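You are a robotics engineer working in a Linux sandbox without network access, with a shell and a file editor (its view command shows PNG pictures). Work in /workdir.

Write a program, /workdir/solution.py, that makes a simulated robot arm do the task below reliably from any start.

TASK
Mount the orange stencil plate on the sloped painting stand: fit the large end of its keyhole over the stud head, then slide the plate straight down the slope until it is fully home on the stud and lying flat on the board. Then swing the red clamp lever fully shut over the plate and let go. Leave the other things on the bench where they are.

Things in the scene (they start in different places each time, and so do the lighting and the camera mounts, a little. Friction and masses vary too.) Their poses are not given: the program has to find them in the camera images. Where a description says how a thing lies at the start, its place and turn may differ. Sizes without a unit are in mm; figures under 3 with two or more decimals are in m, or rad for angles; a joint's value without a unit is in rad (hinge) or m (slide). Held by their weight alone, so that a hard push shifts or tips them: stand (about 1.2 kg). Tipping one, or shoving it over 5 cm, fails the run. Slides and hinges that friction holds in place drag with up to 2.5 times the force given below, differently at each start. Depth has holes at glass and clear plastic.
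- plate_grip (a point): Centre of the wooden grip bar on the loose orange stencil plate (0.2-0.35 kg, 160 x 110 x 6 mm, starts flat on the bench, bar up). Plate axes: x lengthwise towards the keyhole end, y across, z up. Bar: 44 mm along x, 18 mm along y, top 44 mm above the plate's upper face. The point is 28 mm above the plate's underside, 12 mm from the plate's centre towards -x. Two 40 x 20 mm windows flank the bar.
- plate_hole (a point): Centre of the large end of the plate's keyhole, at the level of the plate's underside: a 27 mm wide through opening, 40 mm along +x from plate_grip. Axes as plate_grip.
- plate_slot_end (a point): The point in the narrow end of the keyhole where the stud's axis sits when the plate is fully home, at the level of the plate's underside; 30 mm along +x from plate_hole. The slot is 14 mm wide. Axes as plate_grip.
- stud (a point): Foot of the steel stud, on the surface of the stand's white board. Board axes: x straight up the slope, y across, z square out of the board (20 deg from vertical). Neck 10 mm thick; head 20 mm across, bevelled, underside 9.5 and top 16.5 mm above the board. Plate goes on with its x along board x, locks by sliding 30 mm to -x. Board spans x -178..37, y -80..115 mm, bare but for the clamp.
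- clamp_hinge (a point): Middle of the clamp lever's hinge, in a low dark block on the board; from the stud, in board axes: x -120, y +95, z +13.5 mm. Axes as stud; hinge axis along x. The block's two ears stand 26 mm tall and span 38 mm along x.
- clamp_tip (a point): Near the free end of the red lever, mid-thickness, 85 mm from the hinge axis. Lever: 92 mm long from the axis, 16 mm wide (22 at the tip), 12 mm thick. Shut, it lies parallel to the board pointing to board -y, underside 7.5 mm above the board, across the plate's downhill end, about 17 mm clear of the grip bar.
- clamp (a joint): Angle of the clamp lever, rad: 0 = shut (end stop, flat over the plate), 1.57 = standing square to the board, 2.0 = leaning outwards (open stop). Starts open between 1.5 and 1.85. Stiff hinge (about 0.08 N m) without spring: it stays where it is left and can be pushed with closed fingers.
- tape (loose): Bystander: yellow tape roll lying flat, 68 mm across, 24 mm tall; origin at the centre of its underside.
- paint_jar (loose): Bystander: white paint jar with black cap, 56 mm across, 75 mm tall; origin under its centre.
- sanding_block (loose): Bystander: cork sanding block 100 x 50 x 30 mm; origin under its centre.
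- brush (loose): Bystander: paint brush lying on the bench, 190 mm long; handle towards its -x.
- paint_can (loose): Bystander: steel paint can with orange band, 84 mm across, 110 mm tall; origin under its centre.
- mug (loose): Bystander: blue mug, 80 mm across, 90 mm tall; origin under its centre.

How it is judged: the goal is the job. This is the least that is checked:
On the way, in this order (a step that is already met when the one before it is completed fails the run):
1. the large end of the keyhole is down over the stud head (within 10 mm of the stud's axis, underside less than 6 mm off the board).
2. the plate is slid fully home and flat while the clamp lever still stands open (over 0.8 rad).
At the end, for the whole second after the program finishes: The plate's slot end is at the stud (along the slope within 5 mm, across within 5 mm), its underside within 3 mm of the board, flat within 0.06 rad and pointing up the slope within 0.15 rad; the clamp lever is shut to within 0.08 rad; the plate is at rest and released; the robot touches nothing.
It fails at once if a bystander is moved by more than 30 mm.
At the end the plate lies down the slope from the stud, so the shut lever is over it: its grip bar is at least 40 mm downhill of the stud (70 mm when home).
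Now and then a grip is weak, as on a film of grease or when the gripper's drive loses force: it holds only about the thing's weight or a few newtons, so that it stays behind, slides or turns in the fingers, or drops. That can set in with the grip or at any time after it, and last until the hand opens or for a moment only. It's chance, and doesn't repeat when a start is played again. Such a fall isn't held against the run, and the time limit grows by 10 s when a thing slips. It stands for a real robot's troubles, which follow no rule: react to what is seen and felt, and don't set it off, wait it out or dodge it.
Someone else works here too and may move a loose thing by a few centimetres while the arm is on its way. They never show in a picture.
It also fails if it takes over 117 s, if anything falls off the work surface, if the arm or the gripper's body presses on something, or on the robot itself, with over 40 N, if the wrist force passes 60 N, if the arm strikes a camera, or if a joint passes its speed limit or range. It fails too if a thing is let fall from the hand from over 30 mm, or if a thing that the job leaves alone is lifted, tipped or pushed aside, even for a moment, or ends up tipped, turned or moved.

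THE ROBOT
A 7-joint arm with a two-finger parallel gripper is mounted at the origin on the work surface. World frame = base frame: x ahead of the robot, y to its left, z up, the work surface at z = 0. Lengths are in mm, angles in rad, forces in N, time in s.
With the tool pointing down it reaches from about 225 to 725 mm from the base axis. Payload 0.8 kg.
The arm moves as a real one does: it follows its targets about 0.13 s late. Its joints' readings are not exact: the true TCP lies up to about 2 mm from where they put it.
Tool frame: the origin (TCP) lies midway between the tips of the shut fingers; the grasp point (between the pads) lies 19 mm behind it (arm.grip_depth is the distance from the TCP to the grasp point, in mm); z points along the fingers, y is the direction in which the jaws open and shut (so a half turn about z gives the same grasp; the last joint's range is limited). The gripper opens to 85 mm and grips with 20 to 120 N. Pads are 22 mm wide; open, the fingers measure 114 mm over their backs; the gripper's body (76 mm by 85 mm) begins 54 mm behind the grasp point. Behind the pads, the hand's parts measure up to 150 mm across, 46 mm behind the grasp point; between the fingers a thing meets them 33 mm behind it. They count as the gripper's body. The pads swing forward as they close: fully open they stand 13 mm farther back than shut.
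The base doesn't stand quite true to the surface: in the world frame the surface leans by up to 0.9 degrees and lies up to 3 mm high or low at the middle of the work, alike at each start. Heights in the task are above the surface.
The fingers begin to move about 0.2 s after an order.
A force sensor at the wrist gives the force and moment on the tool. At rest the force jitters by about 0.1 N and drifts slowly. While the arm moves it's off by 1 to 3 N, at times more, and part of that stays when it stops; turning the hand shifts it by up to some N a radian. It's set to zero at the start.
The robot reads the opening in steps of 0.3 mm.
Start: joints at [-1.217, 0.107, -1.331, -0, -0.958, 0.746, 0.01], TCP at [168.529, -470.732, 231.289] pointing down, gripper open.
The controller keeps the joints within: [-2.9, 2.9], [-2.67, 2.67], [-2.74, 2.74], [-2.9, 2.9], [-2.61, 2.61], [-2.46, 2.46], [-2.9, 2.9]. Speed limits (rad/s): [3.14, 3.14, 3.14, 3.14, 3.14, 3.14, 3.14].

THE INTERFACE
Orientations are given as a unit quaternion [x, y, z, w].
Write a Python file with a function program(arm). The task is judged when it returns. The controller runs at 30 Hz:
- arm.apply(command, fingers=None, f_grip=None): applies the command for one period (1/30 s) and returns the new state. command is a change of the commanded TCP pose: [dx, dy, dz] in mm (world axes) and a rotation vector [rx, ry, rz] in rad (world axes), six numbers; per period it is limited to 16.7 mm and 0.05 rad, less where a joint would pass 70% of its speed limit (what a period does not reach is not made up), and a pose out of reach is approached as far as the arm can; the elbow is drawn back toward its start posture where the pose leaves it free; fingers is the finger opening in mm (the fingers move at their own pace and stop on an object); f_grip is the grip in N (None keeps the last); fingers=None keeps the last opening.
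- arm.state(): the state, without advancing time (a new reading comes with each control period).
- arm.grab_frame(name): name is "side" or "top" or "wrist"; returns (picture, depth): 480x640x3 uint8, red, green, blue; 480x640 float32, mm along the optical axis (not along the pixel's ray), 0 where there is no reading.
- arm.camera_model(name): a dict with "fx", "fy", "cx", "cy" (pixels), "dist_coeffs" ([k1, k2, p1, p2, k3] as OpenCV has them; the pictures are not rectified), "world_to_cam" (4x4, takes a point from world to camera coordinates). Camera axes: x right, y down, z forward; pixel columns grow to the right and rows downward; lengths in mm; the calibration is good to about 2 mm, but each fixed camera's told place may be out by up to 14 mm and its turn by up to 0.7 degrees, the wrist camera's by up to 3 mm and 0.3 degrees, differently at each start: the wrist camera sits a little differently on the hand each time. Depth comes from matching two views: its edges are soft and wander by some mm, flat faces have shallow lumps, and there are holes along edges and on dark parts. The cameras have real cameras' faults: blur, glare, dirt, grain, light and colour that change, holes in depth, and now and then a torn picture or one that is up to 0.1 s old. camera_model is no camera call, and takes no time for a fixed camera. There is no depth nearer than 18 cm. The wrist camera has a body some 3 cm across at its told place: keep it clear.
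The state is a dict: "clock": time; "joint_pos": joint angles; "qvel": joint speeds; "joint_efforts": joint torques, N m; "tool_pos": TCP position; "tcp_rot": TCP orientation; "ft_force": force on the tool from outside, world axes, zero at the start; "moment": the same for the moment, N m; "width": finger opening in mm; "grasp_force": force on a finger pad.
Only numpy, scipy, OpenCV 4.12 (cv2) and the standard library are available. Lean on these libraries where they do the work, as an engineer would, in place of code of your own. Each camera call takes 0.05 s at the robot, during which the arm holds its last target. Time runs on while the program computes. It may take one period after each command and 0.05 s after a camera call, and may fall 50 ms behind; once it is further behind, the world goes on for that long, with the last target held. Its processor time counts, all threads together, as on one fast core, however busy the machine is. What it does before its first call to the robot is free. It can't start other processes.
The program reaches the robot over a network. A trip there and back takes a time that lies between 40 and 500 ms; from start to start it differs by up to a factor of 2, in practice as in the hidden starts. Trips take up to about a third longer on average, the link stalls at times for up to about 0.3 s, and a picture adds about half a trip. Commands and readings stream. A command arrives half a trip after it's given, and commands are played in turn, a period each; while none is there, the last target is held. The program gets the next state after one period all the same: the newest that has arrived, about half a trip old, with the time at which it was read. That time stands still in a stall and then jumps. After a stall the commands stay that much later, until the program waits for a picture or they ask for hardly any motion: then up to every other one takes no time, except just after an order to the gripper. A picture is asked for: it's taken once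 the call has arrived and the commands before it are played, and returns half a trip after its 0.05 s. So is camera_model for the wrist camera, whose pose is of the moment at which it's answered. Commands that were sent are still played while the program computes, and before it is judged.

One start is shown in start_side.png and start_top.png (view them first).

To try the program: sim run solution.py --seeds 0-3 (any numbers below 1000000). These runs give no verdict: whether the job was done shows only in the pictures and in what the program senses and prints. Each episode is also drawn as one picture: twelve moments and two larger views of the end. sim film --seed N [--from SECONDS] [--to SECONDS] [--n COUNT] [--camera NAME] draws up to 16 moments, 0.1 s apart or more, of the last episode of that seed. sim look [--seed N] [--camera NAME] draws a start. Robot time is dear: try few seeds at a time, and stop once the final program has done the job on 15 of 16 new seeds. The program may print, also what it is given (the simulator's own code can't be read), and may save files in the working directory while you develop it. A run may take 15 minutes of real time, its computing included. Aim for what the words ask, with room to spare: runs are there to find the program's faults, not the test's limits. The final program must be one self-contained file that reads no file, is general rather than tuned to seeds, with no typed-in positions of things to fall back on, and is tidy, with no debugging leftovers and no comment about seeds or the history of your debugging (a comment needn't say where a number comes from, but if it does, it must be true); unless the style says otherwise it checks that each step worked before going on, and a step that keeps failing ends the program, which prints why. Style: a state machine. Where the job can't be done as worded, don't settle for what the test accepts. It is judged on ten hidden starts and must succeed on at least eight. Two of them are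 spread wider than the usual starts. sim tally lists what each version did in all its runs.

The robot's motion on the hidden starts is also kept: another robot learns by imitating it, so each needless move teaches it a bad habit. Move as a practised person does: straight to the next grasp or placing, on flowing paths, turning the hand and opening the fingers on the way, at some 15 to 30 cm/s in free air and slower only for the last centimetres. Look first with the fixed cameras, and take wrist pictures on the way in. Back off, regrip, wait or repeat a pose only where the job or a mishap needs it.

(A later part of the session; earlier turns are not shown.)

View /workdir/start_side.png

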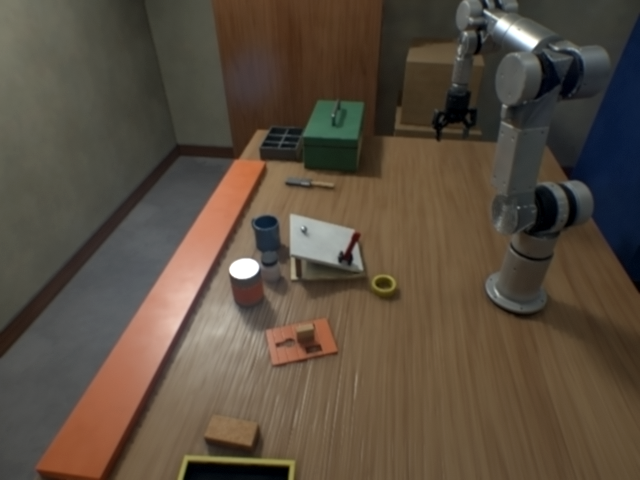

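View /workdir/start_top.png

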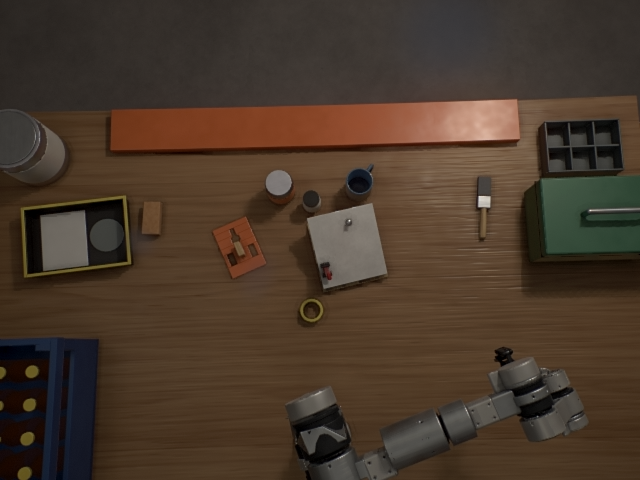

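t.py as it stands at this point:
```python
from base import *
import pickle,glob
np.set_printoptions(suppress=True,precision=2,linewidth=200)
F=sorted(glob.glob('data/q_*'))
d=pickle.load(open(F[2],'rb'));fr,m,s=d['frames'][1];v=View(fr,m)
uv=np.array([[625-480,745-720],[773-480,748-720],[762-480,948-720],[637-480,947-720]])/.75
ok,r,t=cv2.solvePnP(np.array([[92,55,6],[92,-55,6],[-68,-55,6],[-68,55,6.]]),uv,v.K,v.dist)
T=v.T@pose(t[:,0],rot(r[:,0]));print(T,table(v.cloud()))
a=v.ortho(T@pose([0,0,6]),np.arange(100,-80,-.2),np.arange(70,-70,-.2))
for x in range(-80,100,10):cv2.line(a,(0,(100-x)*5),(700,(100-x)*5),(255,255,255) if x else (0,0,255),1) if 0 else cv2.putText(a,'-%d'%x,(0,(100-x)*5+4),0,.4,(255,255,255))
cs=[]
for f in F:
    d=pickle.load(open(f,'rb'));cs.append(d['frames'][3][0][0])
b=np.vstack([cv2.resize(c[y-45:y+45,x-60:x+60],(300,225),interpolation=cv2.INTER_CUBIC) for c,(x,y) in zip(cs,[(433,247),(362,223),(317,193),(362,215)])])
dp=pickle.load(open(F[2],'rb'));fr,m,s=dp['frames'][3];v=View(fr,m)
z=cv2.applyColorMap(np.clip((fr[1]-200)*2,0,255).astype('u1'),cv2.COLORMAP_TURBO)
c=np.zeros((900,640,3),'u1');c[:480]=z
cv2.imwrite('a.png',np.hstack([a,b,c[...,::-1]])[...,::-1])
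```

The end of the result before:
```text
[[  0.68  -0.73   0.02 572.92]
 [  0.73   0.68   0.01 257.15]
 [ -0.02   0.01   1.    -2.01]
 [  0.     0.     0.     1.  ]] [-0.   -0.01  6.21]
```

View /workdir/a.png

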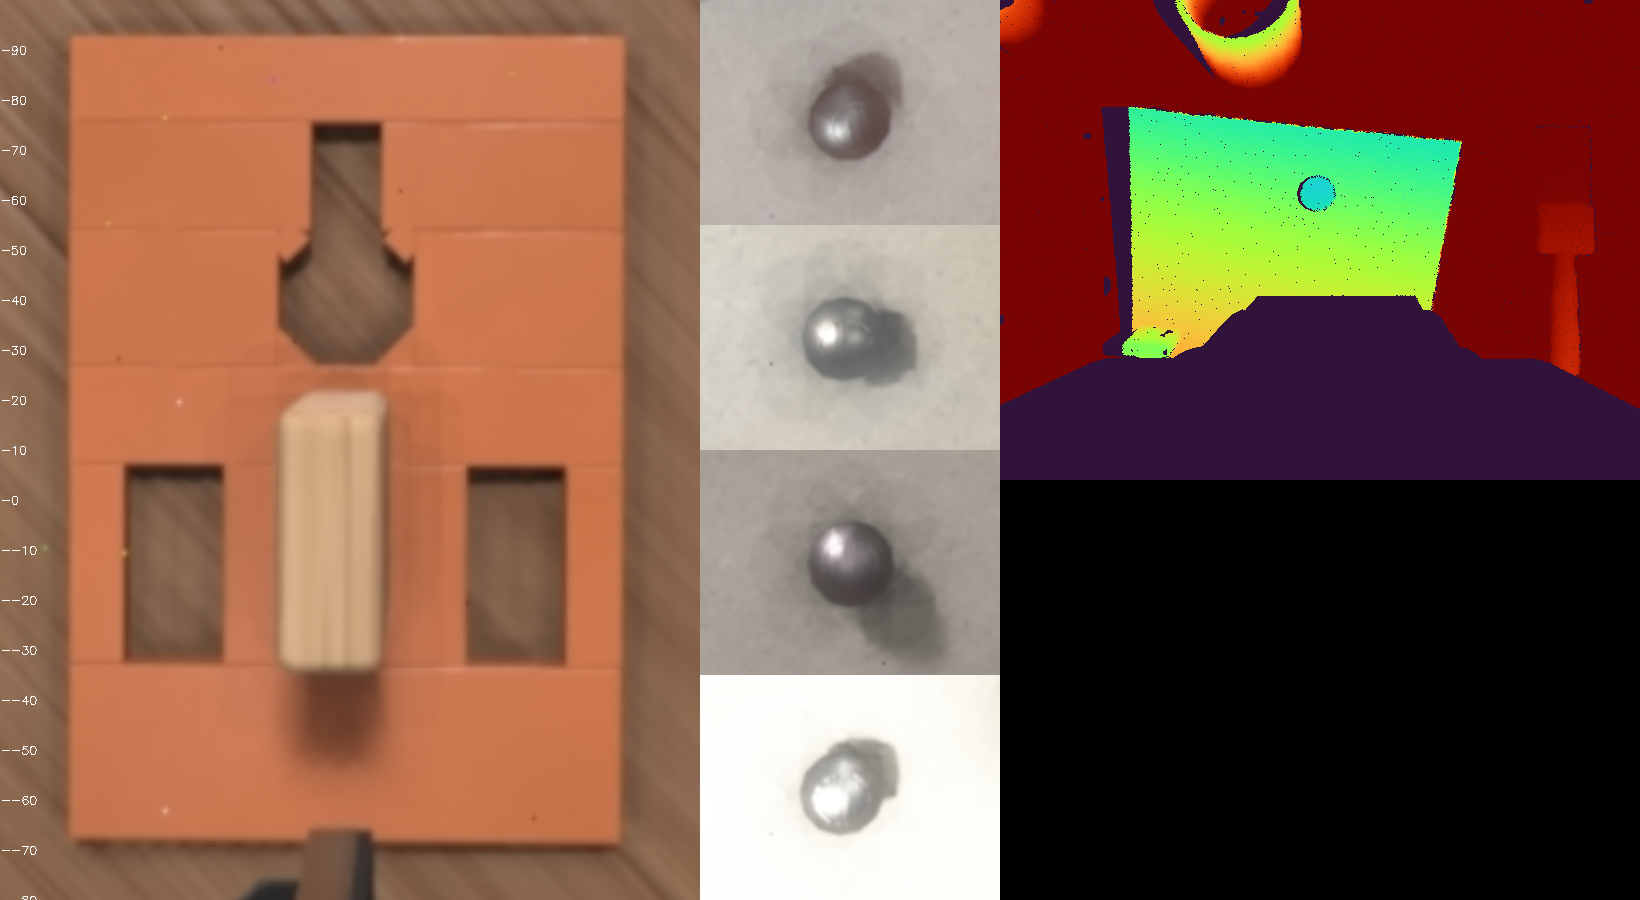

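```bash
cd /workdir; cat > solution.py <<'E'
"""Mount the stencil plate on the stud of the sloped stand, then shut the clamp.

Poses are 4x4 matrices in mm. The plate frame has its origin on the underside, below
the middle of the grip bar; the board frame has its origin at the stud's foot. The
"hand" frame is the tool frame turned half a turn about x, so that its z points up
like theirs. The wrist camera sits on the hand's +x side, where it sees the keyhole.
"""
import itertools

import cv2
import numpy as np
from numpy.linalg import inv, norm
from scipy.spatial.transform import Rotation

cv2.setNumThreads(1)

# Plate
PLATE_T = 6.0
PLATE_CENTRE = np.array([12.0, 0.0])
HOLE_X, HOME_X = 40.0, 70.0
BAR_TOP = 50.0
GRASP = (7.0, 0.0, 14.0)         # TCP in the plate frame, near the centre of mass

# Stand
SLOPE = np.radians(20)
BOARD_CENTRE = np.array([-70.5, 17.5])
HEAD_RADIUS, HEAD_RIM_Z = 10.0, 11.0
HINGE = np.array([-120.0, 95.0, 13.5])
LEVER_HALF = 6.0
PUSH_RADIUS = 76.0

# Robot
DT = 1 / 30
FAST, TURN_RATE = 270.0, 1.35    # mm/s, rad/s
WRIST_RANGE = 2.84               # usable travel of the last joint either way
OPENING, GRIP_FORCE = 46.0, 50.0
TIP_HALF = 7.0                   # half the thickness of the shut fingertips
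FINGER_ROW = 292                 # the fingers fill the wrist picture below this row
TRAVEL_Z = 200.0
TIME_LIMIT = 108.0


# ---------------------------------------------------------------- geometry

def pose(x=0.0, y=0.0, z=0.0, yaw=0.0, pitch=0.0, roll=0.0):
    T = np.eye(4)
    T[:3, :3] = Rotation.from_euler("ZYX", [yaw, pitch, roll]).as_matrix()
    T[:3, 3] = x, y, z
    return T


def coords(T):
    """The arguments of pose() that give T."""
    return np.r_[T[:3, 3], Rotation.from_matrix(T[:3, :3]).as_euler("ZYX")]


def transform(T, points):
    return np.asarray(points) @ T[:3, :3].T + T[:3, 3]


def raised(T, z):
    """T at the world height z."""
    T = T.copy()
    T[2, 3] = z
    return T


def wrap(angle):
    return (angle + np.pi) % (2 * np.pi) - np.pi


def fit_plane(points, tolerance):
    """Robust fit of z = a x + b y + c. Returns (a, b, c) and the inlier mask."""
    A, z = np.c_[points[:, :2], np.ones(len(points))], points[:, 2]
    picks = np.random.default_rng(0).integers(len(z), size=(60, 3))
    trials = (np.linalg.pinv(A[picks]) @ z[picks][..., None])[..., 0]
    plane = trials[(np.abs(trials @ A.T - z) < tolerance).sum(1).argmax()]
    for _ in range(3):
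        inliers = np.abs(A @ plane - z) < tolerance
        plane = np.linalg.lstsq(A[inliers], z[inliers], rcond=None)[0]
    return plane, inliers


def plane_pose(plane):
    """The frame nearest to the identity whose xy plane is the given plane."""
    return pose(z=plane[2], pitch=-np.arctan(plane[0]), roll=np.arctan(plane[1]))


def rectangle(x0, x1, y0, y1):
    return np.array([[x0, y0], [x1, y0], [x1, y1], [x0, y1]], float)


class Shape:
    """A flat part: its top face as a raster and as edge points with outward normals."""

    CELL, SIZE = 0.5, 1000

    def __init__(self, outline, openings, top, centre, radius, spacing):
        self.top, self.centre, self.radius = top, centre, radius
        face = np.zeros((self.SIZE, self.SIZE), np.uint8)
        points, normals = [], []
        for polygon, sign in [(outline, 1)] + [(p, -1) for p in openings]:
            cells = np.round(polygon[:, ::-1] / self.CELL + self.SIZE / 2).astype(np.int32)
            cv2.fillPoly(face, [cells], int(sign > 0))
            for a, b in zip(polygon, np.roll(polygon, -1, 0)):
                count = max(int(norm(b - a) / spacing), 2)
                along = (b - a) / norm(b - a)
                for u in np.linspace(1.5, norm(b - a) - 1.5, count + 2)[1:-1]:
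                    points.append([*(a + u * along), top])
                    normals.append([sign * along[1], -sign * along[0], 0.0])
        self.points, self.normals = np.array(points), np.array(normals)
        self.distance = self.CELL * (cv2.distanceTransform(1 - face, cv2.DIST_L2, 3)
                                     - cv2.distanceTransform(face, cv2.DIST_L2, 3))

    def covers(self, xy, margin=0.0):
        """Whether the points lie on the face, grown by the margin."""
        cell = np.clip(np.round(xy / self.CELL + self.SIZE / 2), 0, self.SIZE - 1).astype(int)
        return self.distance[cell[..., 0], cell[..., 1]] < margin


KEYHOLE_SIDE = np.array([[26.5, -5.6], [34.4, -13.5], [45.6, -13.5], [52.1, -7.0], [75.0, -7.0]])
PLATE = Shape(rectangle(-68, 92, -55, 55),
              [np.vstack([KEYHOLE_SIDE, KEYHOLE_SIDE[::-1] * [1, -1]]),
               rectangle(-33, 7, 25, 45), rectangle(-33, 7, -45, -25)],
              PLATE_T, PLATE_CENTRE, radius=108, spacing=3)
BOARD = Shape(rectangle(-178, 37, -80, 115), [], 0.0, BOARD_CENTRE, radius=165, spacing=3)
_angles = np.linspace(0, 2 * np.pi, 28, endpoint=False)
HEAD_NORMALS = np.c_[np.cos(_angles), np.sin(_angles), 0 * _angles]
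HEAD_POINTS = HEAD_RADIUS * HEAD_NORMALS + [0, 0, HEAD_RIM_Z]


# ---------------------------------------------------------------- vision

class View:
    """One colour and depth picture with the pose of its camera."""

    def __init__(self, frame, model, camera_pose, last_row=479):
        self.rgb = cv2.GaussianBlur(frame[0].astype(np.float32), (0, 0), 0.8)
        self.depth = frame[1]
        self.K = np.array([[model["fx"], 0, model["cx"]], [0, model["fy"], model["cy"]], [0, 0, 1]])
        self.distortion = np.asarray(model["dist_coeffs"], float)
        self.eye, self.to_camera = camera_pose[:3, 3], inv(camera_pose)
        self.last_row = last_row
        self.screen = None       # pose of the plate, where it hides what lies behind it
        v, u = np.mgrid[0:480:3, 0:640:3]
        known = self.depth[v, u] > 0
        pixels = np.c_[u[known], v[known]].astype(np.float32)
        self.cloud = np.zeros((0, 3))
        if len(pixels):
            rays = cv2.undistortPoints(pixels[:, None], self.K, self.distortion)[:, 0]
            d = self.depth[v, u][known, None]
            self.cloud = transform(camera_pose, np.c_[rays * d, d])

    def project(self, points):
        """Pixels of world points, by the radial lens model (fast for large grids)."""
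        p = transform(self.to_camera, points)
        xy = p[..., :2] / np.maximum(p[..., 2:], 1.0)
        r2 = np.minimum((xy ** 2).sum(-1, keepdims=True), 2.0)
        k1, k2, _, _, k3 = self.distortion
        return xy * (1 + r2 * (k1 + r2 * (k2 + r2 * k3))) * self.K.diagonal()[:2] + self.K[:2, 2]

    def sees(self, points, margin=1.0):
        uv = self.project(points)
        seen = ((uv > 3) & (uv < [636, self.last_row - 3])).all(-1)
        if self.screen is not None:
            eye, p = transform(inv(self.screen), self.eye), transform(inv(self.screen), points)
            for z in (0.0, PLATE_T):
                share = (z - eye[2]) / np.minimum(p[..., 2:] - eye[2], -1.0)
                hit = eye[:2] + share * (p[..., :2] - eye[:2])
                seen &= ~(PLATE.covers(hit, margin) & (p[..., 2] < z))
        return seen

    def sample(self, uv):
        return cv2.remap(self.rgb, uv.astype(np.float32), None, cv2.INTER_LINEAR,
                         borderMode=cv2.BORDER_REPLICATE)


class Match:
    """Scores of a shape over places and turns in the xy plane of a frame.

    The score is the share of the shape's mask that the best linear mix of the three
    colour channels explains, so that it does not depend on the light or on glare.
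    """

    def __init__(self, view, shape, frame, reach, turns, cell):
        self.shape, self.frame, self.turns = shape, frame, np.asarray(turns)
        n = int(shape.radius / cell)
        half = (np.broadcast_to(reach, 2) / cell).astype(int)
        xs, ys = (np.arange(-h - n, h + n + 1) * cell + c for h, c in zip(half, shape.centre))
        self.xs, self.ys = xs[n:-n], ys[n:-n]
        grid = np.stack(np.meshgrid(xs, ys, [shape.top], indexing="ij"), -1)[:, :, 0]
        grid = transform(frame, grid)
        seen = view.sees(grid).astype(np.float32)
        colour = view.sample(view.project(grid))
        colour = (colour - colour.mean((0, 1))) * seen[..., None]
        channels = cv2.split(colour)
        offsets = np.stack(np.mgrid[-n:n + 1, -n:n + 1], -1) * cell
        disc = (norm(offsets, axis=-1) <= shape.radius).astype(np.float32)

        def total(image, mask):
            return cv2.matchTemplate(image, mask, cv2.TM_CCORR)

        area = np.maximum(total(seen, disc), 1.0)
        mean = np.stack([total(c, disc) / area for c in channels], -1)
        covariance = np.empty(mean.shape + (3,), np.float32)
        for i, j in itertools.combinations_with_replacement(range(3), 2):
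            covariance[..., i, j] = covariance[..., j, i] = (
                total(channels[i] * channels[j], disc) / area - mean[..., i] * mean[..., j])
        whiten = inv(covariance + 6.0 * np.eye(3, dtype=np.float32))
        scores = []
        for turn in self.turns:
            c, s = np.cos(turn), np.sin(turn)
            mask = shape.covers(offsets @ [[c, -s], [s, c]] + shape.centre) * disc
            share = np.clip(total(seen, mask) / area, 0, 1)
            d = np.stack([total(ch, mask) / area for ch in channels], -1) - mean * share[..., None]
            explained = np.einsum("xyi,xyij,xyj->xy", d, whiten, d)
            enough = np.minimum(share, 1 - share) * area * cell ** 2 > 1500
            scores.append(enough * explained / np.maximum(share * (1 - share), 1e-3))
        self.scores = np.array(scores)

    def pose_at(self, k, i, j):
        return (self.frame @ pose(self.xs[i], self.ys[j], yaw=self.turns[k])
                @ pose(*-self.shape.centre))

    def best(self):
        index = np.unravel_index(self.scores.argmax(), self.scores.shape)
        return self.pose_at(*index), float(self.scores[index])


def turns(span, step, both_ways=False):
    angles = np.radians(np.arange(-span, span + step / 2, step))
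    return np.r_[angles, angles + np.pi] if both_ways else angles


def fit_edges(view, points, normals, start, sigma, windows=(9, 5, 3, 3)):
    """Fit a pose to the picture's edges, held near the start by sigma (mm and rad).

    Returns the pose and, for each model point, 1 where an edge lies on it, 0 where
    none does, and NaN where it is out of sight.
    """
    delta, prior = np.zeros(6), 1 / np.asarray(sigma, float) ** 2
    hits = np.full(len(points), np.nan)
    for window in windows:
        T = start @ pose(*delta)
        used = view.sees(transform(T, points))
        if used.sum() < 8:
            break
        p, n = points[used], normals[used]
        uv = view.project(transform(T, p))
        along = view.project(transform(T, p + np.cross([0, 0, 0.5], n))) - uv
        along /= norm(along, axis=1, keepdims=True)
        across = along[:, ::-1] * [1, -1]
        steps = np.arange(-window - 1, window + 1.1, 0.5)
        line = uv[:, None] + steps[:, None] * across[:, None]
        profile = sum(view.sample(line + k * along[:, None]) for k in (-1.5, 0, 1.5)) / 3
        slope = norm(profile[:, 2:] - profile[:, :-2], axis=-1)
        steps = steps[1:-1]
        peak = (slope[:, 1:-1] >= slope[:, :-2]) & (slope[:, 1:-1] >= slope[:, 2:])
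        merit = peak * slope[:, 1:-1] * np.exp(-0.5 * (steps[1:-1] / window) ** 2)
        k, rows = merit.argmax(1) + 1, np.arange(len(p))
        a, b, c = (slope[rows, k + j] for j in (-1, 0, 1))
        offset = steps[k] + np.clip(0.25 * (a - c) / np.minimum(a - 2 * b + c, -1e-6), -0.5, 0.5)
        strength = np.clip((merit.max(1) - 1.5) / 4.0, 0, 1)
        J = np.stack([((view.project(transform(start @ pose(*(delta + e)), p)) - uv) * across).sum(1)
                      for e in 1e-3 * np.eye(6)], 1) / 1e-3
        change = np.zeros(6)
        for scale in (window / 2, window / 3, window / 4, window / 5):
            w = strength / (1 + ((offset - J @ change) / scale) ** 2) ** 2
            change = np.linalg.solve((J.T * w) @ J + np.diag(prior), (J.T * w) @ offset - prior * delta)
        delta = delta + change
        hits[:] = np.nan
        hits[used] = (np.abs(offset - J @ change) < 1.2) & (strength > 0.2)
    return start @ pose(*delta), hits


def support(hits):
    """The share of the visible model points that lie on an edge."""
    return np.nansum(hits) / max(np.isfinite(hits).sum(), 12)


def plate_edges(view, plate):
    """The plate's top edges that stand clear, without a side wall showing beside them."""
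    eye = transform(inv(plate), view.eye)
    clear = ((eye - PLATE.points) * PLATE.normals).sum(1) < 0.06 * eye[2]
    return PLATE.points[clear], PLATE.normals[clear]


def settle_on_depth(view, shape, guess, band, tolerance=1.5):
    """The guess moved onto the plane of the depth points on its face, or None."""
    p = transform(inv(guess), view.cloud)
    p = p[shape.covers(p[:, :2], -4.0) & (np.abs(p[:, 2] - shape.top) < band)]
    if len(p) < 100:
        return None
    plane, inliers = fit_plane(p, tolerance)
    if inliers.sum() < 100 or norm(plane[:2]) > 0.8:
        return None
    return guess @ plane_pose(plane) @ pose(z=-shape.top)


def find_bench(view):
    p = view.cloud
    p = p[(p[:, 0] > 200) & (norm(p[:, :2], axis=1) < 780) & (np.abs(p[:, 2]) < 40)]
    return plane_pose(fit_plane(p, 8.0)[0])


def find_board(view, bench):
    """The board's pose on the bench (x, y, z, yaw) in a fixed camera, and its score."""
    p = transform(inv(bench), view.cloud)
    p = p[(p[:, 2] > 28) & (p[:, 2] < 125) & (p[:, 0] > 150) & (norm(p[:, :2], axis=1) < 780)]
    if len(p) < 100:
        return np.zeros(4), 0.0
    best = np.zeros(0, bool), 0.0
    for yaw in turns(180, 6):
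        level = p[:, 2] - np.tan(SLOPE) * (p[:, :2] @ [np.cos(yaw), np.sin(yaw)])
        counts, bins = np.histogram(level, np.arange(-320, 440, 4))
        on = np.abs(level - bins[np.convolve(counts, np.ones(3), "same").argmax()] - 2) < 7
        on &= norm(p[:, :2] - np.median(p[on, :2], 0), axis=1) < 140
        if on.sum() > best[0].sum():
            best = on, yaw
    board = bench @ pose(*p[best[0]].mean(0), best[1], -SLOPE) @ pose(*-BOARD_CENTRE)
    for reach, angles, cell in ((60, turns(24, 4), 4.0), (8, turns(3, 1), 2.0)):
        board, score = Match(view, BOARD, board, reach, angles, cell).best()
        board = bench @ pose(*coords(inv(bench) @ board)[:4], -SLOPE)
        q = transform(inv(board), view.cloud)
        q = q[BOARD.covers(q[:, :2], -15.0) & (np.abs(q[:, 2]) < 20)]
        if len(q) < 30:
            return np.zeros(4), 0.0
        board = board @ pose(z=np.median(q[:, 2]))
    return coords(inv(bench) @ board)[:4], score


def blend(estimates):
    """The mean of (x, y, z, yaw) estimates that agree with the best one, by their scores."""
    best, top = max(estimates, key=lambda e: e[1])
    offsets = np.array([e - best for e, _ in estimates])
    offsets[:, 3] = wrap(offsets[:, 3])
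    weights = np.array([s for _, s in estimates]) + 1e-6
    weights *= (norm(offsets[:, :2], axis=1) < 55) & (np.abs(offsets[:, 3]) < 0.25) & (weights > top / 2)
    return best + np.average(offsets, 0, weights), top


def survey(views):
    """Rough poses of the board and the plate from the fixed cameras; None if not seen."""
    benches = [find_bench(v) for v in views]
    place, score = blend([find_board(v, b) for v, b in zip(views, benches)])
    board = pose(*place, -SLOPE) if score > 0.3 else None

    matches = [Match(v, PLATE, b @ pose(480, 0), (260, 480), np.radians(np.arange(0, 180, 10)), 5.0)
               for v, b in zip(views, benches)]
    slack = np.ones((13, 13), np.uint8)
    joint = sum(np.array([cv2.dilate(s, slack) for s in m.scores]) + 0.2 * m.scores for m in matches)
    index = np.unravel_index(joint.argmax(), joint.shape)
    ways = [[], []]
    for view, bench, match in zip(views, benches, matches):
        rough = Match(view, PLATE, match.pose_at(*index), 40, turns(10, 5), 4.0).best()[0]
        for way, found in enumerate(ways):
            start = rough @ pose(*PLATE_CENTRE, yaw=way * np.pi) @ pose(*-PLATE_CENTRE)
            plate, score = Match(view, PLATE, start, 6, turns(4, 2), 2.0).best()
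            found.append((coords(inv(bench) @ plate)[:4], score))
    place, score = blend(max(ways, key=lambda found: sum(s for _, s in found)))
    return board, pose(*place) if score > 0.25 else None


def see_loose_plate(view, guess, reach, angles):
    """The pose of the plate lying near the guess, from the wrist camera; None if not seen."""
    plate = guess
    for reach, angles, cell, band in ((reach, angles, 4.0, 15), (12, turns(8, 2, True), 2.0, 35)):
        level = settle_on_depth(view, PLATE, plate, band)
        if level is not None and (cell < 4 or level[:3, 2] @ plate[:3, 2] > 0.99):
            plate = level
        plate, _ = Match(view, PLATE, plate, reach, angles, cell).best()
    level = settle_on_depth(view, PLATE, plate, 4)
    plate, tilt = (plate, 0.03) if level is None else (level, 0.002)
    plate, hits = fit_edges(view, *plate_edges(view, plate), plate, (5, 5, 1, 0.1, tilt, tilt))
    return plate if support(hits) > 0.55 else None


def see_held_plate(view, guess):
    """The pose of the plate in the fingers, wherever it has slid or swung; None if not seen."""
    points, normals = plate_edges(view, guess)
    ahead = points[:, 0] > 15
    points, normals = points[ahead], normals[ahead]
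    sigma = (4, 4, 1.5, 0.02, 0.02, 0.004)
    plate, hits = fit_edges(view, points, normals, guess, sigma, (12, 7, 4, 3, 3))
    if support(hits) > 0.8:
        return plate
    pivot = pose(GRASP[0], 0, (GRASP[2] + BAR_TOP) / 2)
    across = coords(inv(guess) @ plate)[1].clip(-3, 3)
    swings = np.array([pivot @ pose(pitch=a) @ inv(pivot) for a in turns(45, 3)])
    slides = np.array([pose(x, across, z) for x in range(-24, 25, 3) for z in range(-32, 9, 4)])
    starts = (guess @ slides[:, None] @ swings).reshape(-1, 4, 4)

    def colours(p):
        return view.sample(view.project(p @ starts[:, :3, :3].transpose(0, 2, 1) + starts[:, None, :3, 3]))

    p, n = points[::3], normals[::3]
    contrast = np.minimum(norm(colours(p + 2 * n) - colours(p - 2 * n), axis=-1), 40).mean(1)
    fits = [fit_edges(view, points, normals, starts[k], (4, 4, 5, 0.02, 0.1, 0.004))
            for k in np.argsort(-contrast)[:8]]
    plate, hits = max([(plate, hits)] + fits, key=lambda f: np.nansum(f[1]) * support(f[1]))
    return plate if support(hits) > 0.55 else None


def see_board(view, guess, reach):
    """The board's pose from its edges and the stud's head; None if not seen."""
    level = settle_on_depth(view, BOARD, guess, 20)
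    if reach and level is None:
        return None
    if reach:
        board = Match(view, BOARD, level, reach, turns(6, 2), 3.0).best()[0]
        sigma = (5, 5, 0.5, 0.05, 0.002, 0.002)
    else:
        board, sigma = guess, (3, 3, 0.7, 0.01, 0.002, 0.002)
    board, hits = fit_edges(view, np.vstack([BOARD.points, HEAD_POINTS]),
                            np.vstack([BOARD.normals, HEAD_NORMALS]), board, sigma)
    found = np.vstack([BOARD.normals, HEAD_NORMALS])[hits == 1]
    pinned = ((found[:, :2] ** 2).sum(0) >= 5).all()
    return board if pinned and support(hits) > 0.45 else None


def see_lever_gap(view, board):
    """The lever's angle when it is nearly shut, from depth; None if it is not down."""
    p = transform(inv(board), view.cloud) - HINGE
    p = p[(np.abs(p[:, 0]) < 5) & (p[:, 1] > -85) & (p[:, 1] < -45) & (p[:, 2] > -1)]
    if len(p) < 10:
        return None
    return float(np.median(np.arctan2(p[:, 2] - LEVER_HALF, -p[:, 1])))


# ---------------------------------------------------------------- motion

class Robot:
    """Smooth, guarded moves of the hand, and pictures."""

    TOOL = pose(roll=np.pi)

    def __init__(self, arm):
        self.arm = arm
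        self.state = arm.state()
        self.target = self.hand()
        self.wrist_model = None

    def hand(self):
        T = np.eye(4)
        T[:3, :3] = Rotation.from_quat(self.state["tcp_rot"]).as_matrix()
        T[:3, 3] = self.state["tool_pos"]
        return T @ self.TOOL

    def force(self):
        return np.asarray(self.state["ft_force"], float)

    def step(self, target, fingers=None):
        turn = Rotation.from_matrix(target[:3, :3] @ self.target[:3, :3].T).as_rotvec()
        command = np.r_[target[:3, 3] - self.target[:3, 3], turn]
        self.state = self.arm.apply(command, fingers, None if fingers is None else GRIP_FORCE)
        self.target = target

    def hold(self, seconds, fingers=None, until=None):
        for _ in range(round(seconds / DT)):
            self.step(self.target, fingers)
            if until and until():
                return True
        return False

    @staticmethod
    def wound(T):
        """coords(T), with the yaw on the turn that the last joint can follow."""
        q = coords(T)
        bearing = np.arctan2(q[1], q[0])
        q[3] = bearing + wrap(q[3] - bearing)
        return q

    def reachable(self, T, side=None):
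        """T turned about its own z as little as the last joint's range requires."""
        q = coords(T)
        twist = wrap(q[3] - np.arctan2(q[1], q[0]))
        if side is not None and abs(twist) > WRIST_RANGE - 0.08 and twist * side < 0 \
                and 2 * np.pi - abs(twist) < WRIST_RANGE + 0.38:
            twist -= 2 * np.pi * np.sign(twist)
        return T @ pose(yaw=np.clip(twist, -WRIST_RANGE, WRIST_RANGE) - twist)

    def twist(self):
        q = self.wound(self.target)
        return q[3] - np.arctan2(q[1], q[0])

    def move(self, *legs, fingers=None, until=None, blend_time=0.4):
        """Follow (pose, speed) legs with rounded corners. True if until() cut it short."""
        knots, times = [self.wound(self.target)], [0.0]
        for T, speed in legs:
            q = self.wound(T)
            gap = q - knots[-1]
            times.append(times[-1] + max(norm(gap[:3]) / speed, norm(gap[3:]) / TURN_RATE, 1e-3))
            knots.append(q)
        window = np.hanning(round(blend_time / DT) + 2)[1:-1]
        t = np.arange(2 - len(window), np.ceil(times[-1] / DT) + len(window)) * DT
        path = np.stack([np.convolve(np.interp(t, times, k), window / window.sum(), "valid")
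                         for k in np.transpose(knots)], 1)
        for i, q in enumerate(path):
            self.step(pose(*q), fingers)
            if until and until():
                self.brake(q - path[max(i - 1, 0)], q)
                return True
        return False

    def brake(self, stride, q):
        periods = int(max(norm(stride[:3]) / 1.5, norm(stride[3:]) / 0.01))
        for share in np.linspace(1, 0, periods + 2)[1:-1]:
            q = q + share * stride
            self.step(pose(*q))

    def via(self, goal, position):
        """A waypoint at the position, turned as far as befits its share of the way."""
        a, b = self.wound(self.target), self.wound(goal)
        first, second = norm(position - a[:3]), norm(b[:3] - position)
        q = a + (b - a) * first / max(first + second, 1e-6)
        return pose(*position, *q[3:])

    def fixed_view(self, name):
        model = self.arm.camera_model(name)
        return View(self.arm.grab_frame(name), model, inv(model["world_to_cam"]))

    def wrist_view(self, free=True):
        """A wrist picture at rest. When the hand is free, the target is reset to its pose."""
        self.hold(0.2)
        frame = self.arm.grab_frame("wrist")
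        if self.wrist_model is None:
            self.wrist_model = self.arm.camera_model("wrist")
            self.state = self.arm.state()
            self.mount = inv(self.wrist_model["world_to_cam"] @ self.hand())
        self.state = self.arm.state()
        error = coords(inv(self.target) @ self.hand())
        if free and (norm(error[:3]) > 2.0 or norm(error[3:]) > 0.008):
            self.target = self.hand()
        return View(frame, self.wrist_model, self.hand() @ self.mount, FINGER_ROW)


# ---------------------------------------------------------------- the job

class Job:
    """The state machine. Each state does one step, checks it and names the next state."""

    VISITS = 6

    def __init__(self, arm):
        self.robot = Robot(arm)
        self.parked = self.robot.target
        self.board = self.plate = None
        self.in_hand = None      # the plate's pose in the hand frame
        self.trouble = ""

    def run(self):
        state, visits = self.survey, {}
        while state is not None:
            name = state.__name__
            visits[name] = visits.get(name, 0) + 1
            if visits[name] > self.VISITS or self.robot.state["clock"] > TIME_LIMIT:
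                print(f"Giving up at '{name}': {self.trouble or 'out of time'}")
                return
            print(f"{self.robot.state['clock']:5.1f} s  {name}")
            state = state()
        print("Done: the plate is home on the stud and the clamp is shut.")

    def retry(self, state, why):
        self.trouble = why
        print(f"         {why}")
        return state

    # Checks and helpers

    def lost(self):
        return self.robot.state["width"] < 12

    def hand_for(self, x, y, z):
        """The hand's pose that puts the held plate's origin at this point of the board."""
        return self.board @ pose(x, y, z) @ inv(self.in_hand)

    def plate_on_board(self):
        return coords(inv(self.board) @ self.plate)

    def threaded(self):
        """Whether the plate lies on the board with the stud through its keyhole."""
        x, y, z = transform(inv(self.plate), self.board[:3, 3])
        return HOLE_X - 9 < x < HOME_X + 5 and abs(y) < 9 and abs(z) < 6

    def is_home(self):
        x, y, z, yaw, pitch, roll = coords(inv(self.board) @ self.plate @ pose(HOME_X))
        return max(abs(x), abs(y), abs(z)) < 2.5 and abs(yaw) < 0.08 and np.hypot(pitch, roll) < 0.04

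    def look_with_plate(self, reach, free=True):
        """Measure the held plate and the board in one picture. True if both are seen."""
        for _ in range(2):
            view = self.robot.wrist_view(free)
            hand = self.robot.hand()
            plate = None if self.lost() else see_held_plate(view, hand @ self.in_hand)
            if plate is None:
                continue
            self.plate = view.screen = plate
            self.in_hand = inv(hand) @ plate
            board = see_board(view, self.board, reach)
            if board is not None:
                self.board = board
                return True
        return False

    def touch(self, direction, distance, speed, threshold, rest):
        """Creep along the direction until the force against it passes the threshold."""
        robot = self.robot

        def felt():
            return (rest - robot.force()) @ direction > threshold

        goal = robot.target.copy()
        goal[:3, 3] += distance * direction
        return robot.move((goal, speed), until=felt, blend_time=0.1) or robot.hold(0.5, until=felt)

    # States

    def survey(self):
        board, plate = survey([self.robot.fixed_view(name) for name in ("top", "side")])
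        if board is None or plate is None:
            return self.retry(self.survey, "the fixed cameras do not show the plate and the stand")
        self.board, self.plate = board, plate
        return self.approach

    def approach(self):
        """Go to just above the plate and measure it with the wrist camera."""
        robot = self.robot
        goal = robot.reachable(self.plate @ pose(-8, 0, 92), robot.twist())
        back = robot.target[:3, 3] - goal[:3, 3]
        legs = [(goal, FAST)]
        if norm(back[:2]) > 90:
            corner = goal[:3, 3] + 50 * back / norm(back[:2])
            corner[2] = max(TRAVEL_Z, goal[2, 3] + 30)
            legs.insert(0, (robot.via(goal, corner), FAST))
        robot.move(*legs, fingers=OPENING)
        for _ in range(2):
            plate = see_loose_plate(robot.wrist_view(), self.plate, 70, turns(30, 6, True))
            if plate is not None:
                break
        else:
            return self.retry(self.search, "the plate is not where it was expected")
        self.plate = plate
        change = robot.wound(robot.reachable(plate, robot.twist())) - robot.wound(robot.target)
        if abs(change[3]) > 0.7 or norm(change[:2]) > 75:
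            return self.retry(self.approach, "the plate lies otherwise than expected")
        return self.grasp

    def grasp(self):
        robot = self.robot
        goal = robot.reachable(self.plate @ pose(*GRASP), robot.twist())
        rest = robot.force()

        def blocked():
            return (robot.force() - rest) @ goal[:3, 2] > 10

        above = goal @ pose(z=BAR_TOP + 12 - GRASP[2])
        if robot.move((above, 150), (goal @ pose(z=10), 110), (goal, 50), until=blocked, blend_time=0.3):
            robot.move((above @ pose(z=20), 150))
            return self.retry(self.approach, "the fingers met something on the way down")
        robot.hold(2.0, fingers=0, until=lambda: robot.state["grasp_force"] > 10 or self.lost())
        robot.hold(0.1)
        if not 14 < robot.state["width"] < 23:
            robot.hold(0.4, fingers=OPENING)
            robot.move((above @ pose(z=20), 150))
            return self.retry(self.approach, "the fingers did not close on the bar")
        x, _, z, _, pitch, _ = coords(inv(robot.hand()) @ self.plate)
        self.in_hand = pose(x, 0, z, pitch=pitch)
        return self.slide if self.threaded() else self.carry

    def carry(self):
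        """Lift the plate, bring it over the stand and measure both."""
        robot = self.robot
        goal = self.hand_for(-HOLE_X, -20, 80)
        start = robot.target
        past_lever = self.plate_on_board()[1] > 40
        height = (TRAVEL_Z if past_lever else 160.0) + 10
        legs = [(start @ pose(z=25), 120), (raised(start, max(height, start[2, 3] + 40)), FAST)]
        if past_lever:
            legs.append((self.hand_for(-HOLE_X, 20, 120), FAST))
        if robot.move(*legs, (goal, FAST), until=self.lost):
            return self.retry(self.let_go, "the plate slipped out of the fingers")
        return self.sight_stand

    def sight_stand(self):
        if self.look_with_plate(reach=45):
            return self.align
        if self.lost():
            return self.retry(self.let_go, "the plate slipped out of the fingers")
        self.robot.move((self.robot.target @ pose(-10, -25, 10), 150))
        return self.retry(self.sight_stand, "the plate or the board is not seen from above the stand")

    def align(self):
        """Bring the keyhole just above the stud and measure again from close by."""
        self.robot.move((self.hand_for(-HOLE_X, 0, 28), 150), until=self.lost)
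        if not self.look_with_plate(reach=0):
            if self.lost():
                return self.retry(self.let_go, "the plate slipped out of the fingers")
            self.robot.move((self.hand_for(-HOLE_X, -20, 80), 150))
            return self.retry(self.sight_stand, "the stud is not seen below the keyhole")
        x, y, z, *angles = coords(inv(self.board) @ self.plate @ pose(HOLE_X))
        if np.hypot(x, y) > 8 or norm(angles) > 0.1:
            return self.retry(self.align, "the plate has shifted in the fingers")
        return self.insert

    def insert(self):
        """Lower the keyhole over the stud until the plate touches the board."""
        robot, up = self.robot, self.board[:3, 2]
        rest = robot.force()

        def pressed():
            return (robot.force() - rest) @ up > 4

        touched = robot.move((self.hand_for(-HOLE_X, 0, 20), 40), (self.hand_for(-HOLE_X, 0, 2), 30),
                             until=pressed, blend_time=0.2)
        touched = touched or self.touch(-up, 6, 5, 2.5, rest)
        self.plate = robot.hand() @ self.in_hand
        height = self.plate_on_board()[2]
        print("DBG insert", touched, height)
        if self.lost():
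            return self.retry(self.let_go, "the plate slipped out of the fingers")
        if height > 5:
            robot.move((self.hand_for(-HOLE_X, 0, 28), 80))
            return self.retry(self.align, "the keyhole did not go over the stud")
        self.board = self.board @ pose(z=np.clip(height, -3, 3) * touched)
        return self.slide

    def slide(self):
        """Slide the plate down the slope until the slot's end meets the stud."""
        robot, downhill = self.robot, -self.board[:3, 0]
        rest = robot.force()
        x = self.plate_on_board()[0]

        def stopped():
            return (rest - robot.force()) @ downhill > 6

        robot.move((self.hand_for(x, 0, 0.3), 20), (self.hand_for(-HOME_X + 1.5, 0, 0.3), 35),
                   until=stopped, blend_time=0.2)
        touched = self.touch(downhill, 2.5, 5, 2.5, rest)
        seen = self.look_with_plate(reach=0, free=False)
        print("DBG slide", touched, seen, self.plate_on_board())
        if seen and self.is_home():
            return self.clamp
        if seen and self.threaded():
            return self.retry(self.slide, "the plate is not fully home")
        return self.retry(self.let_go, "the plate is not on the stud")

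    def fingertips_at(self, angle, lift=0.0):
        """The hand's pose with the shut fingertips on the lever's back at this angle."""
        c, s = np.cos(angle), np.sin(angle)
        reach = LEVER_HALF + lift
        return self.board @ pose(*(HINGE + [0, reach * s - PUSH_RADIUS * c + TIP_HALF,
                                            reach * c + PUSH_RADIUS * s]))

    def clamp(self):
        """Let go of the plate, go round behind the lever and sweep it shut."""
        robot = self.robot
        robot.hold(1.5, fingers=OPENING - 8, until=lambda: robot.state["width"] > 22)
        rest = robot.force()
        legs = [(robot.target @ pose(z=62), 200), (self.board @ pose(-72, 110, 98), 200),
                (self.board @ pose(-85, 160, 92), 200), (self.board @ pose(HINGE[0], 160, 84), 150)]
        legs += [(self.fingertips_at(a), 110) for a in np.linspace(2.0, 0.25, 12)]
        legs += [(self.fingertips_at(0.05), 50)]
        robot.move(*legs, fingers=lambda T: 0 if transform(inv(self.board), T[:3, 3])[2] > 62 else None,
                   until=lambda: norm(robot.force() - rest) > 15, blend_time=0.3)
        return self.press

    def press(self):
        """Press the lever onto its stop, lift the hand clear and check the result."""
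        robot = self.robot
        touched = self.touch(-self.board[:3, 2], 9, 7, 4, robot.force())
        print("DBG press", touched, coords(inv(self.board) @ robot.hand()))
        robot.move((robot.target @ pose(z=45), 150), (self.board @ pose(-125, 25, 110), 150))
        return self.verify

    def verify(self):
        view = self.robot.wrist_view()
        plate = settle_on_depth(view, PLATE, self.plate, 5)
        board = see_board(view, self.board, 12)
        if plate is None or board is None:
            return self.retry(self.verify, "the stand is not seen for the last check")
        self.board = board
        plate, hits = fit_edges(view, *plate_edges(view, plate), plate, (5, 5, 0.5, 0.05, 0.002, 0.002))
        self.plate = plate
        gap = see_lever_gap(view, board)
        print("DBG verify", support(hits), self.plate_on_board(), gap)
        return None

    def let_go(self):
        return None

    def search(self):
        return None


def program(arm):
    Job(arm).run()
E
python3 - <<'E'
s=open('/workdir/solution.py').read()
s=s.replace("            self.step(pose(*q), fingers)\n","            self.step(pose(*q), fingers(pose(*q)) if callable(fingers) else fingers)\n")
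open('/workdir/solution.py','w').write(s)
E
cat > t.py <<'E'
from solution import *
import solution as S
import pickle,glob,time
np.set_printoptions(suppress=True,precision=3,linewidth=200)
ob=S.blend
def bl(e): print('   ',[(x.round(2),round(s,2)) for x,s in e]);return ob(e)
S.blend=bl
for f in sorted(glob.glob('data/p_*')):
    d=pickle.load(open(f,'rb'));t=time.process_time()
    b,p=survey([View(d[n][0],d[n][1],inv(d[n][1]['world_to_cam'])) for n in ('top','side')])
    print(coords(b),coords(p),time.process_time()-t)
for f in sorted(glob.glob('data/q_*')):
    d=pickle.load(open(f,'rb'))
    for k,(fr,m,s) in enumerate(d['frames']):
        t=time.process_time();v=View(fr,m,inv(m['world_to_cam']),FINGER_ROW)
        if k<2:
            r=see_loose_plate(v,d['plate'],70,turns(30,6,True)); 
            if r is not None: r2,h=fit_edges(v,*plate_edges(v,r),r,(5,5,20,.1,.002,.002))
        else:
            r=see_board(v,d['stand'],45)
            if r is not None: r2,h=fit_edges(v,BOARD.points,BOARD.normals,r,(5,5,20,.1,.002,.002));r3,h3=fit_edges(v,HEAD_POINTS,HEAD_NORMALS,r,(5,5,.01,.0001,.0002,.0002));print('   stud',coords(inv(r)@r3)[:2],support(h3))
        print(k,None if r is None else (coords(r),coords(inv(r)@r2)[:3],support(h)),round(time.process_time()-t,2))
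E
OMP_NUM_THREADS=1 python3 t.py
```

```text
    [(array([ 628.43, -194.7 ,   91.86,    0.23]), 0.9), (array([ 633.84, -213.83,   92.55,    0.23]), 0.76)]
    [(array([618.95, 326.66,   0.  ,  -1.62]), 0.77), (array([626.26, 296.96,   0.  ,  -1.62]), 0.73)]
[ 630.914 -203.483   92.181    0.228   -0.349    0.   ] [622.507 312.21    0.     -1.623   0.      0.   ] 0.83474831
    [(array([ 618.73, -262.72,   91.49,    0.04]), 0.89), (array([ 620.8 , -236.68,   92.8 ,    0.05]), 0.78)]
    [(array([587.66, 224.57,   0.  ,   0.82]), 0.83), (array([588.45, 244.83,  -0.  ,   0.79]), 0.66)]
[ 619.694 -250.607   92.099    0.045   -0.349    0.   ] [588.008 233.513  -0.      0.805   0.      0.   ] 0.9289562359999999
    [(array([635.13, 158.93,  91.52,  -0.27]), 0.79), (array([624.73, 163.98,  91.01,  -0.25]), 0.85)]
    [(array([ 507.04, -167.48,    0.  ,   -0.91]), 0.7), (array([ 500.04, -162.9 ,    0.  ,   -0.87]), 0.66)]
[629.726 161.555  91.255  -0.259  -0.349  -0.   ] [ 503.644 -165.258    0.      -0.891    0.       0.   ] 0.782815093
    [(array([597.9 , 252.52,  92.71,  -0.19]), 0.91), (array([599.89, 261.31,  91.9 ,  -0.19]), 0.89)]
    [(array([ 638.67, -191.88,    0.  ,    1.71]), 0.74), (array([ 643.6 , -182.9 ,    0.  ,    1.75]), 0.61)]
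[598.883 256.871  92.308  -0.191  -0.349   0.   ] [ 640.898 -187.825    0.       1.726    0.       0.   ] 0.8440098370000002
    [(array([610.75, 186.63,  90.96,  -0.22]), 0.89), (array([620.06, 186.  ,  91.31,  -0.2 ]), 0.82)]
    [(array([ 567.9 , -163.28,   -0.  ,   -2.15]), 0.75), (array([ 579.94, -162.62,   -0.  ,   -2.2 ]), 0.45)]
[615.214 186.328  91.126  -0.21   -0.349   0.   ] [ 572.386 -163.032   -0.      -2.166    0.       0.   ] 0.9148629709999998
    [(array([493.93, 141.62,  91.39,  -0.05]), 0.92), (array([498.59, 162.04,  92.27,  -0.06]), 0.79)]
    [(array([ 523.81, -132.38,    0.  ,   -2.76]), 0.78), (array([ 522.76, -111.93,   -0.  ,   -2.79]), 0.54)]
[496.087 151.058  91.794  -0.052  -0.349   0.   ] [ 523.378 -123.978    0.      -2.772    0.       0.   ] 0.8840663520000005
    [(array([ 537.51, -243.89,   92.92,   -0.12]), 0.91), (array([ 544.81, -234.64,   91.2 ,   -0.09]), 0.82)]
    [(array([611.67, 229.89,   0.  ,   1.34]), 0.67), (array([612.95, 233.53,   0.  ,   1.4 ]), 0.78)]
[ 540.966 -239.508   92.104   -0.106   -0.349   -0.   ] [612.359 231.847   0.      1.372   0.      0.   ] 0.8725081059999997
    [(array([ 649.26, -174.14,   90.65,   -0.12]), 0.89), (array([ 648.77, -162.6 ,   92.2 ,   -0.12]), 0.8)]
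    [(array([490.47, 343.  ,  -0.  ,   0.58]), 0.76), (array([489.57, 356.54,  -0.  ,   0.58]), 0.69)]
[ 649.031 -168.707   91.381   -0.12    -0.349    0.   ] [490.045 349.441  -0.      0.576   0.      0.   ] 0.8894079989999994
0 (array([636.516, 300.879,   0.459,  -1.618,  -0.015,   0.001]), array([ 0.004, -0.007,  0.026]), np.float64(1.0)) 0.27
1 (array([634.864, 300.499,  -1.434,  -1.617,  -0.017,  -0.002]), array([-0.002, -0.002, -0.004]), np.float64(0.9086294416243654)) 0.22
2 None 0.08
3 None 0.08
0 (array([ 623.006, -200.567,    3.953,    1.719,    0.013,    0.007]), array([0.   , 0.   , 0.015]), np.float64(0.959349593495935)) 0.27
1 (array([ 639.434, -209.655,    3.518,    1.719,    0.015,    0.008]), array([ 0.009, -0.002,  0.003]), np.float64(0.874251497005988)) 0.27
   stud [-0.458 -0.135] 0.9642857142857143
2 (array([580.971, 248.333,  88.174,  -0.199,  -0.351,  -0.023]), array([ 0.009,  0.015, -0.275]), np.float64(1.0)) 0.12
   stud [-0.349 -0.082] 0.8571428571428571
3 (array([579.741, 249.712,  89.03 ,  -0.197,  -0.35 ,  -0.021]), array([ 0.01 , -0.007, -0.22 ]), np.float64(1.0)) 0.11
0 (array([573.424, 258.498,   0.13 ,   0.82 ,   0.014,  -0.005]), array([-0.003,  0.001, -0.089]), np.float64(0.9574468085106383)) 0.23
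1 (array([572.686, 258.189,  -0.635,   0.821,   0.016,  -0.006]), array([ 0.012,  0.001, -0.085]), np.float64(0.8691099476439791)) 0.23
   stud [-0.248 -0.063] 0.8214285714285714
2 (array([ 616.424, -249.578,   95.763,    0.049,   -0.339,   -0.016]), array([ 0.021,  0.083, -0.503]), np.float64(1.0)) 0.1
   stud [-0.302 -0.112] 0.8571428571428571
3 (array([ 616.365, -248.507,   95.612,    0.051,   -0.339,   -0.015]), array([ 0.011,  0.034, -0.281]), np.float64(1.0)) 0.1
0 None 0.22
1 None 0.25
   stud [-0.26  -0.328] 0.8214285714285714
2 (array([628.642, 160.291,  89.42 ,  -0.231,  -0.347,  -0.02 ]), array([0.041, 0.023, 0.325]), np.float64(1.0)) 0.1
   stud [-0.436 -0.241] 0.7142857142857143
3 (array([627.865, 159.894,  90.666,  -0.228,  -0.347,  -0.018]), array([ 0.017,  0.026, -0.046]), np.float64(1.0)) 0.1
```

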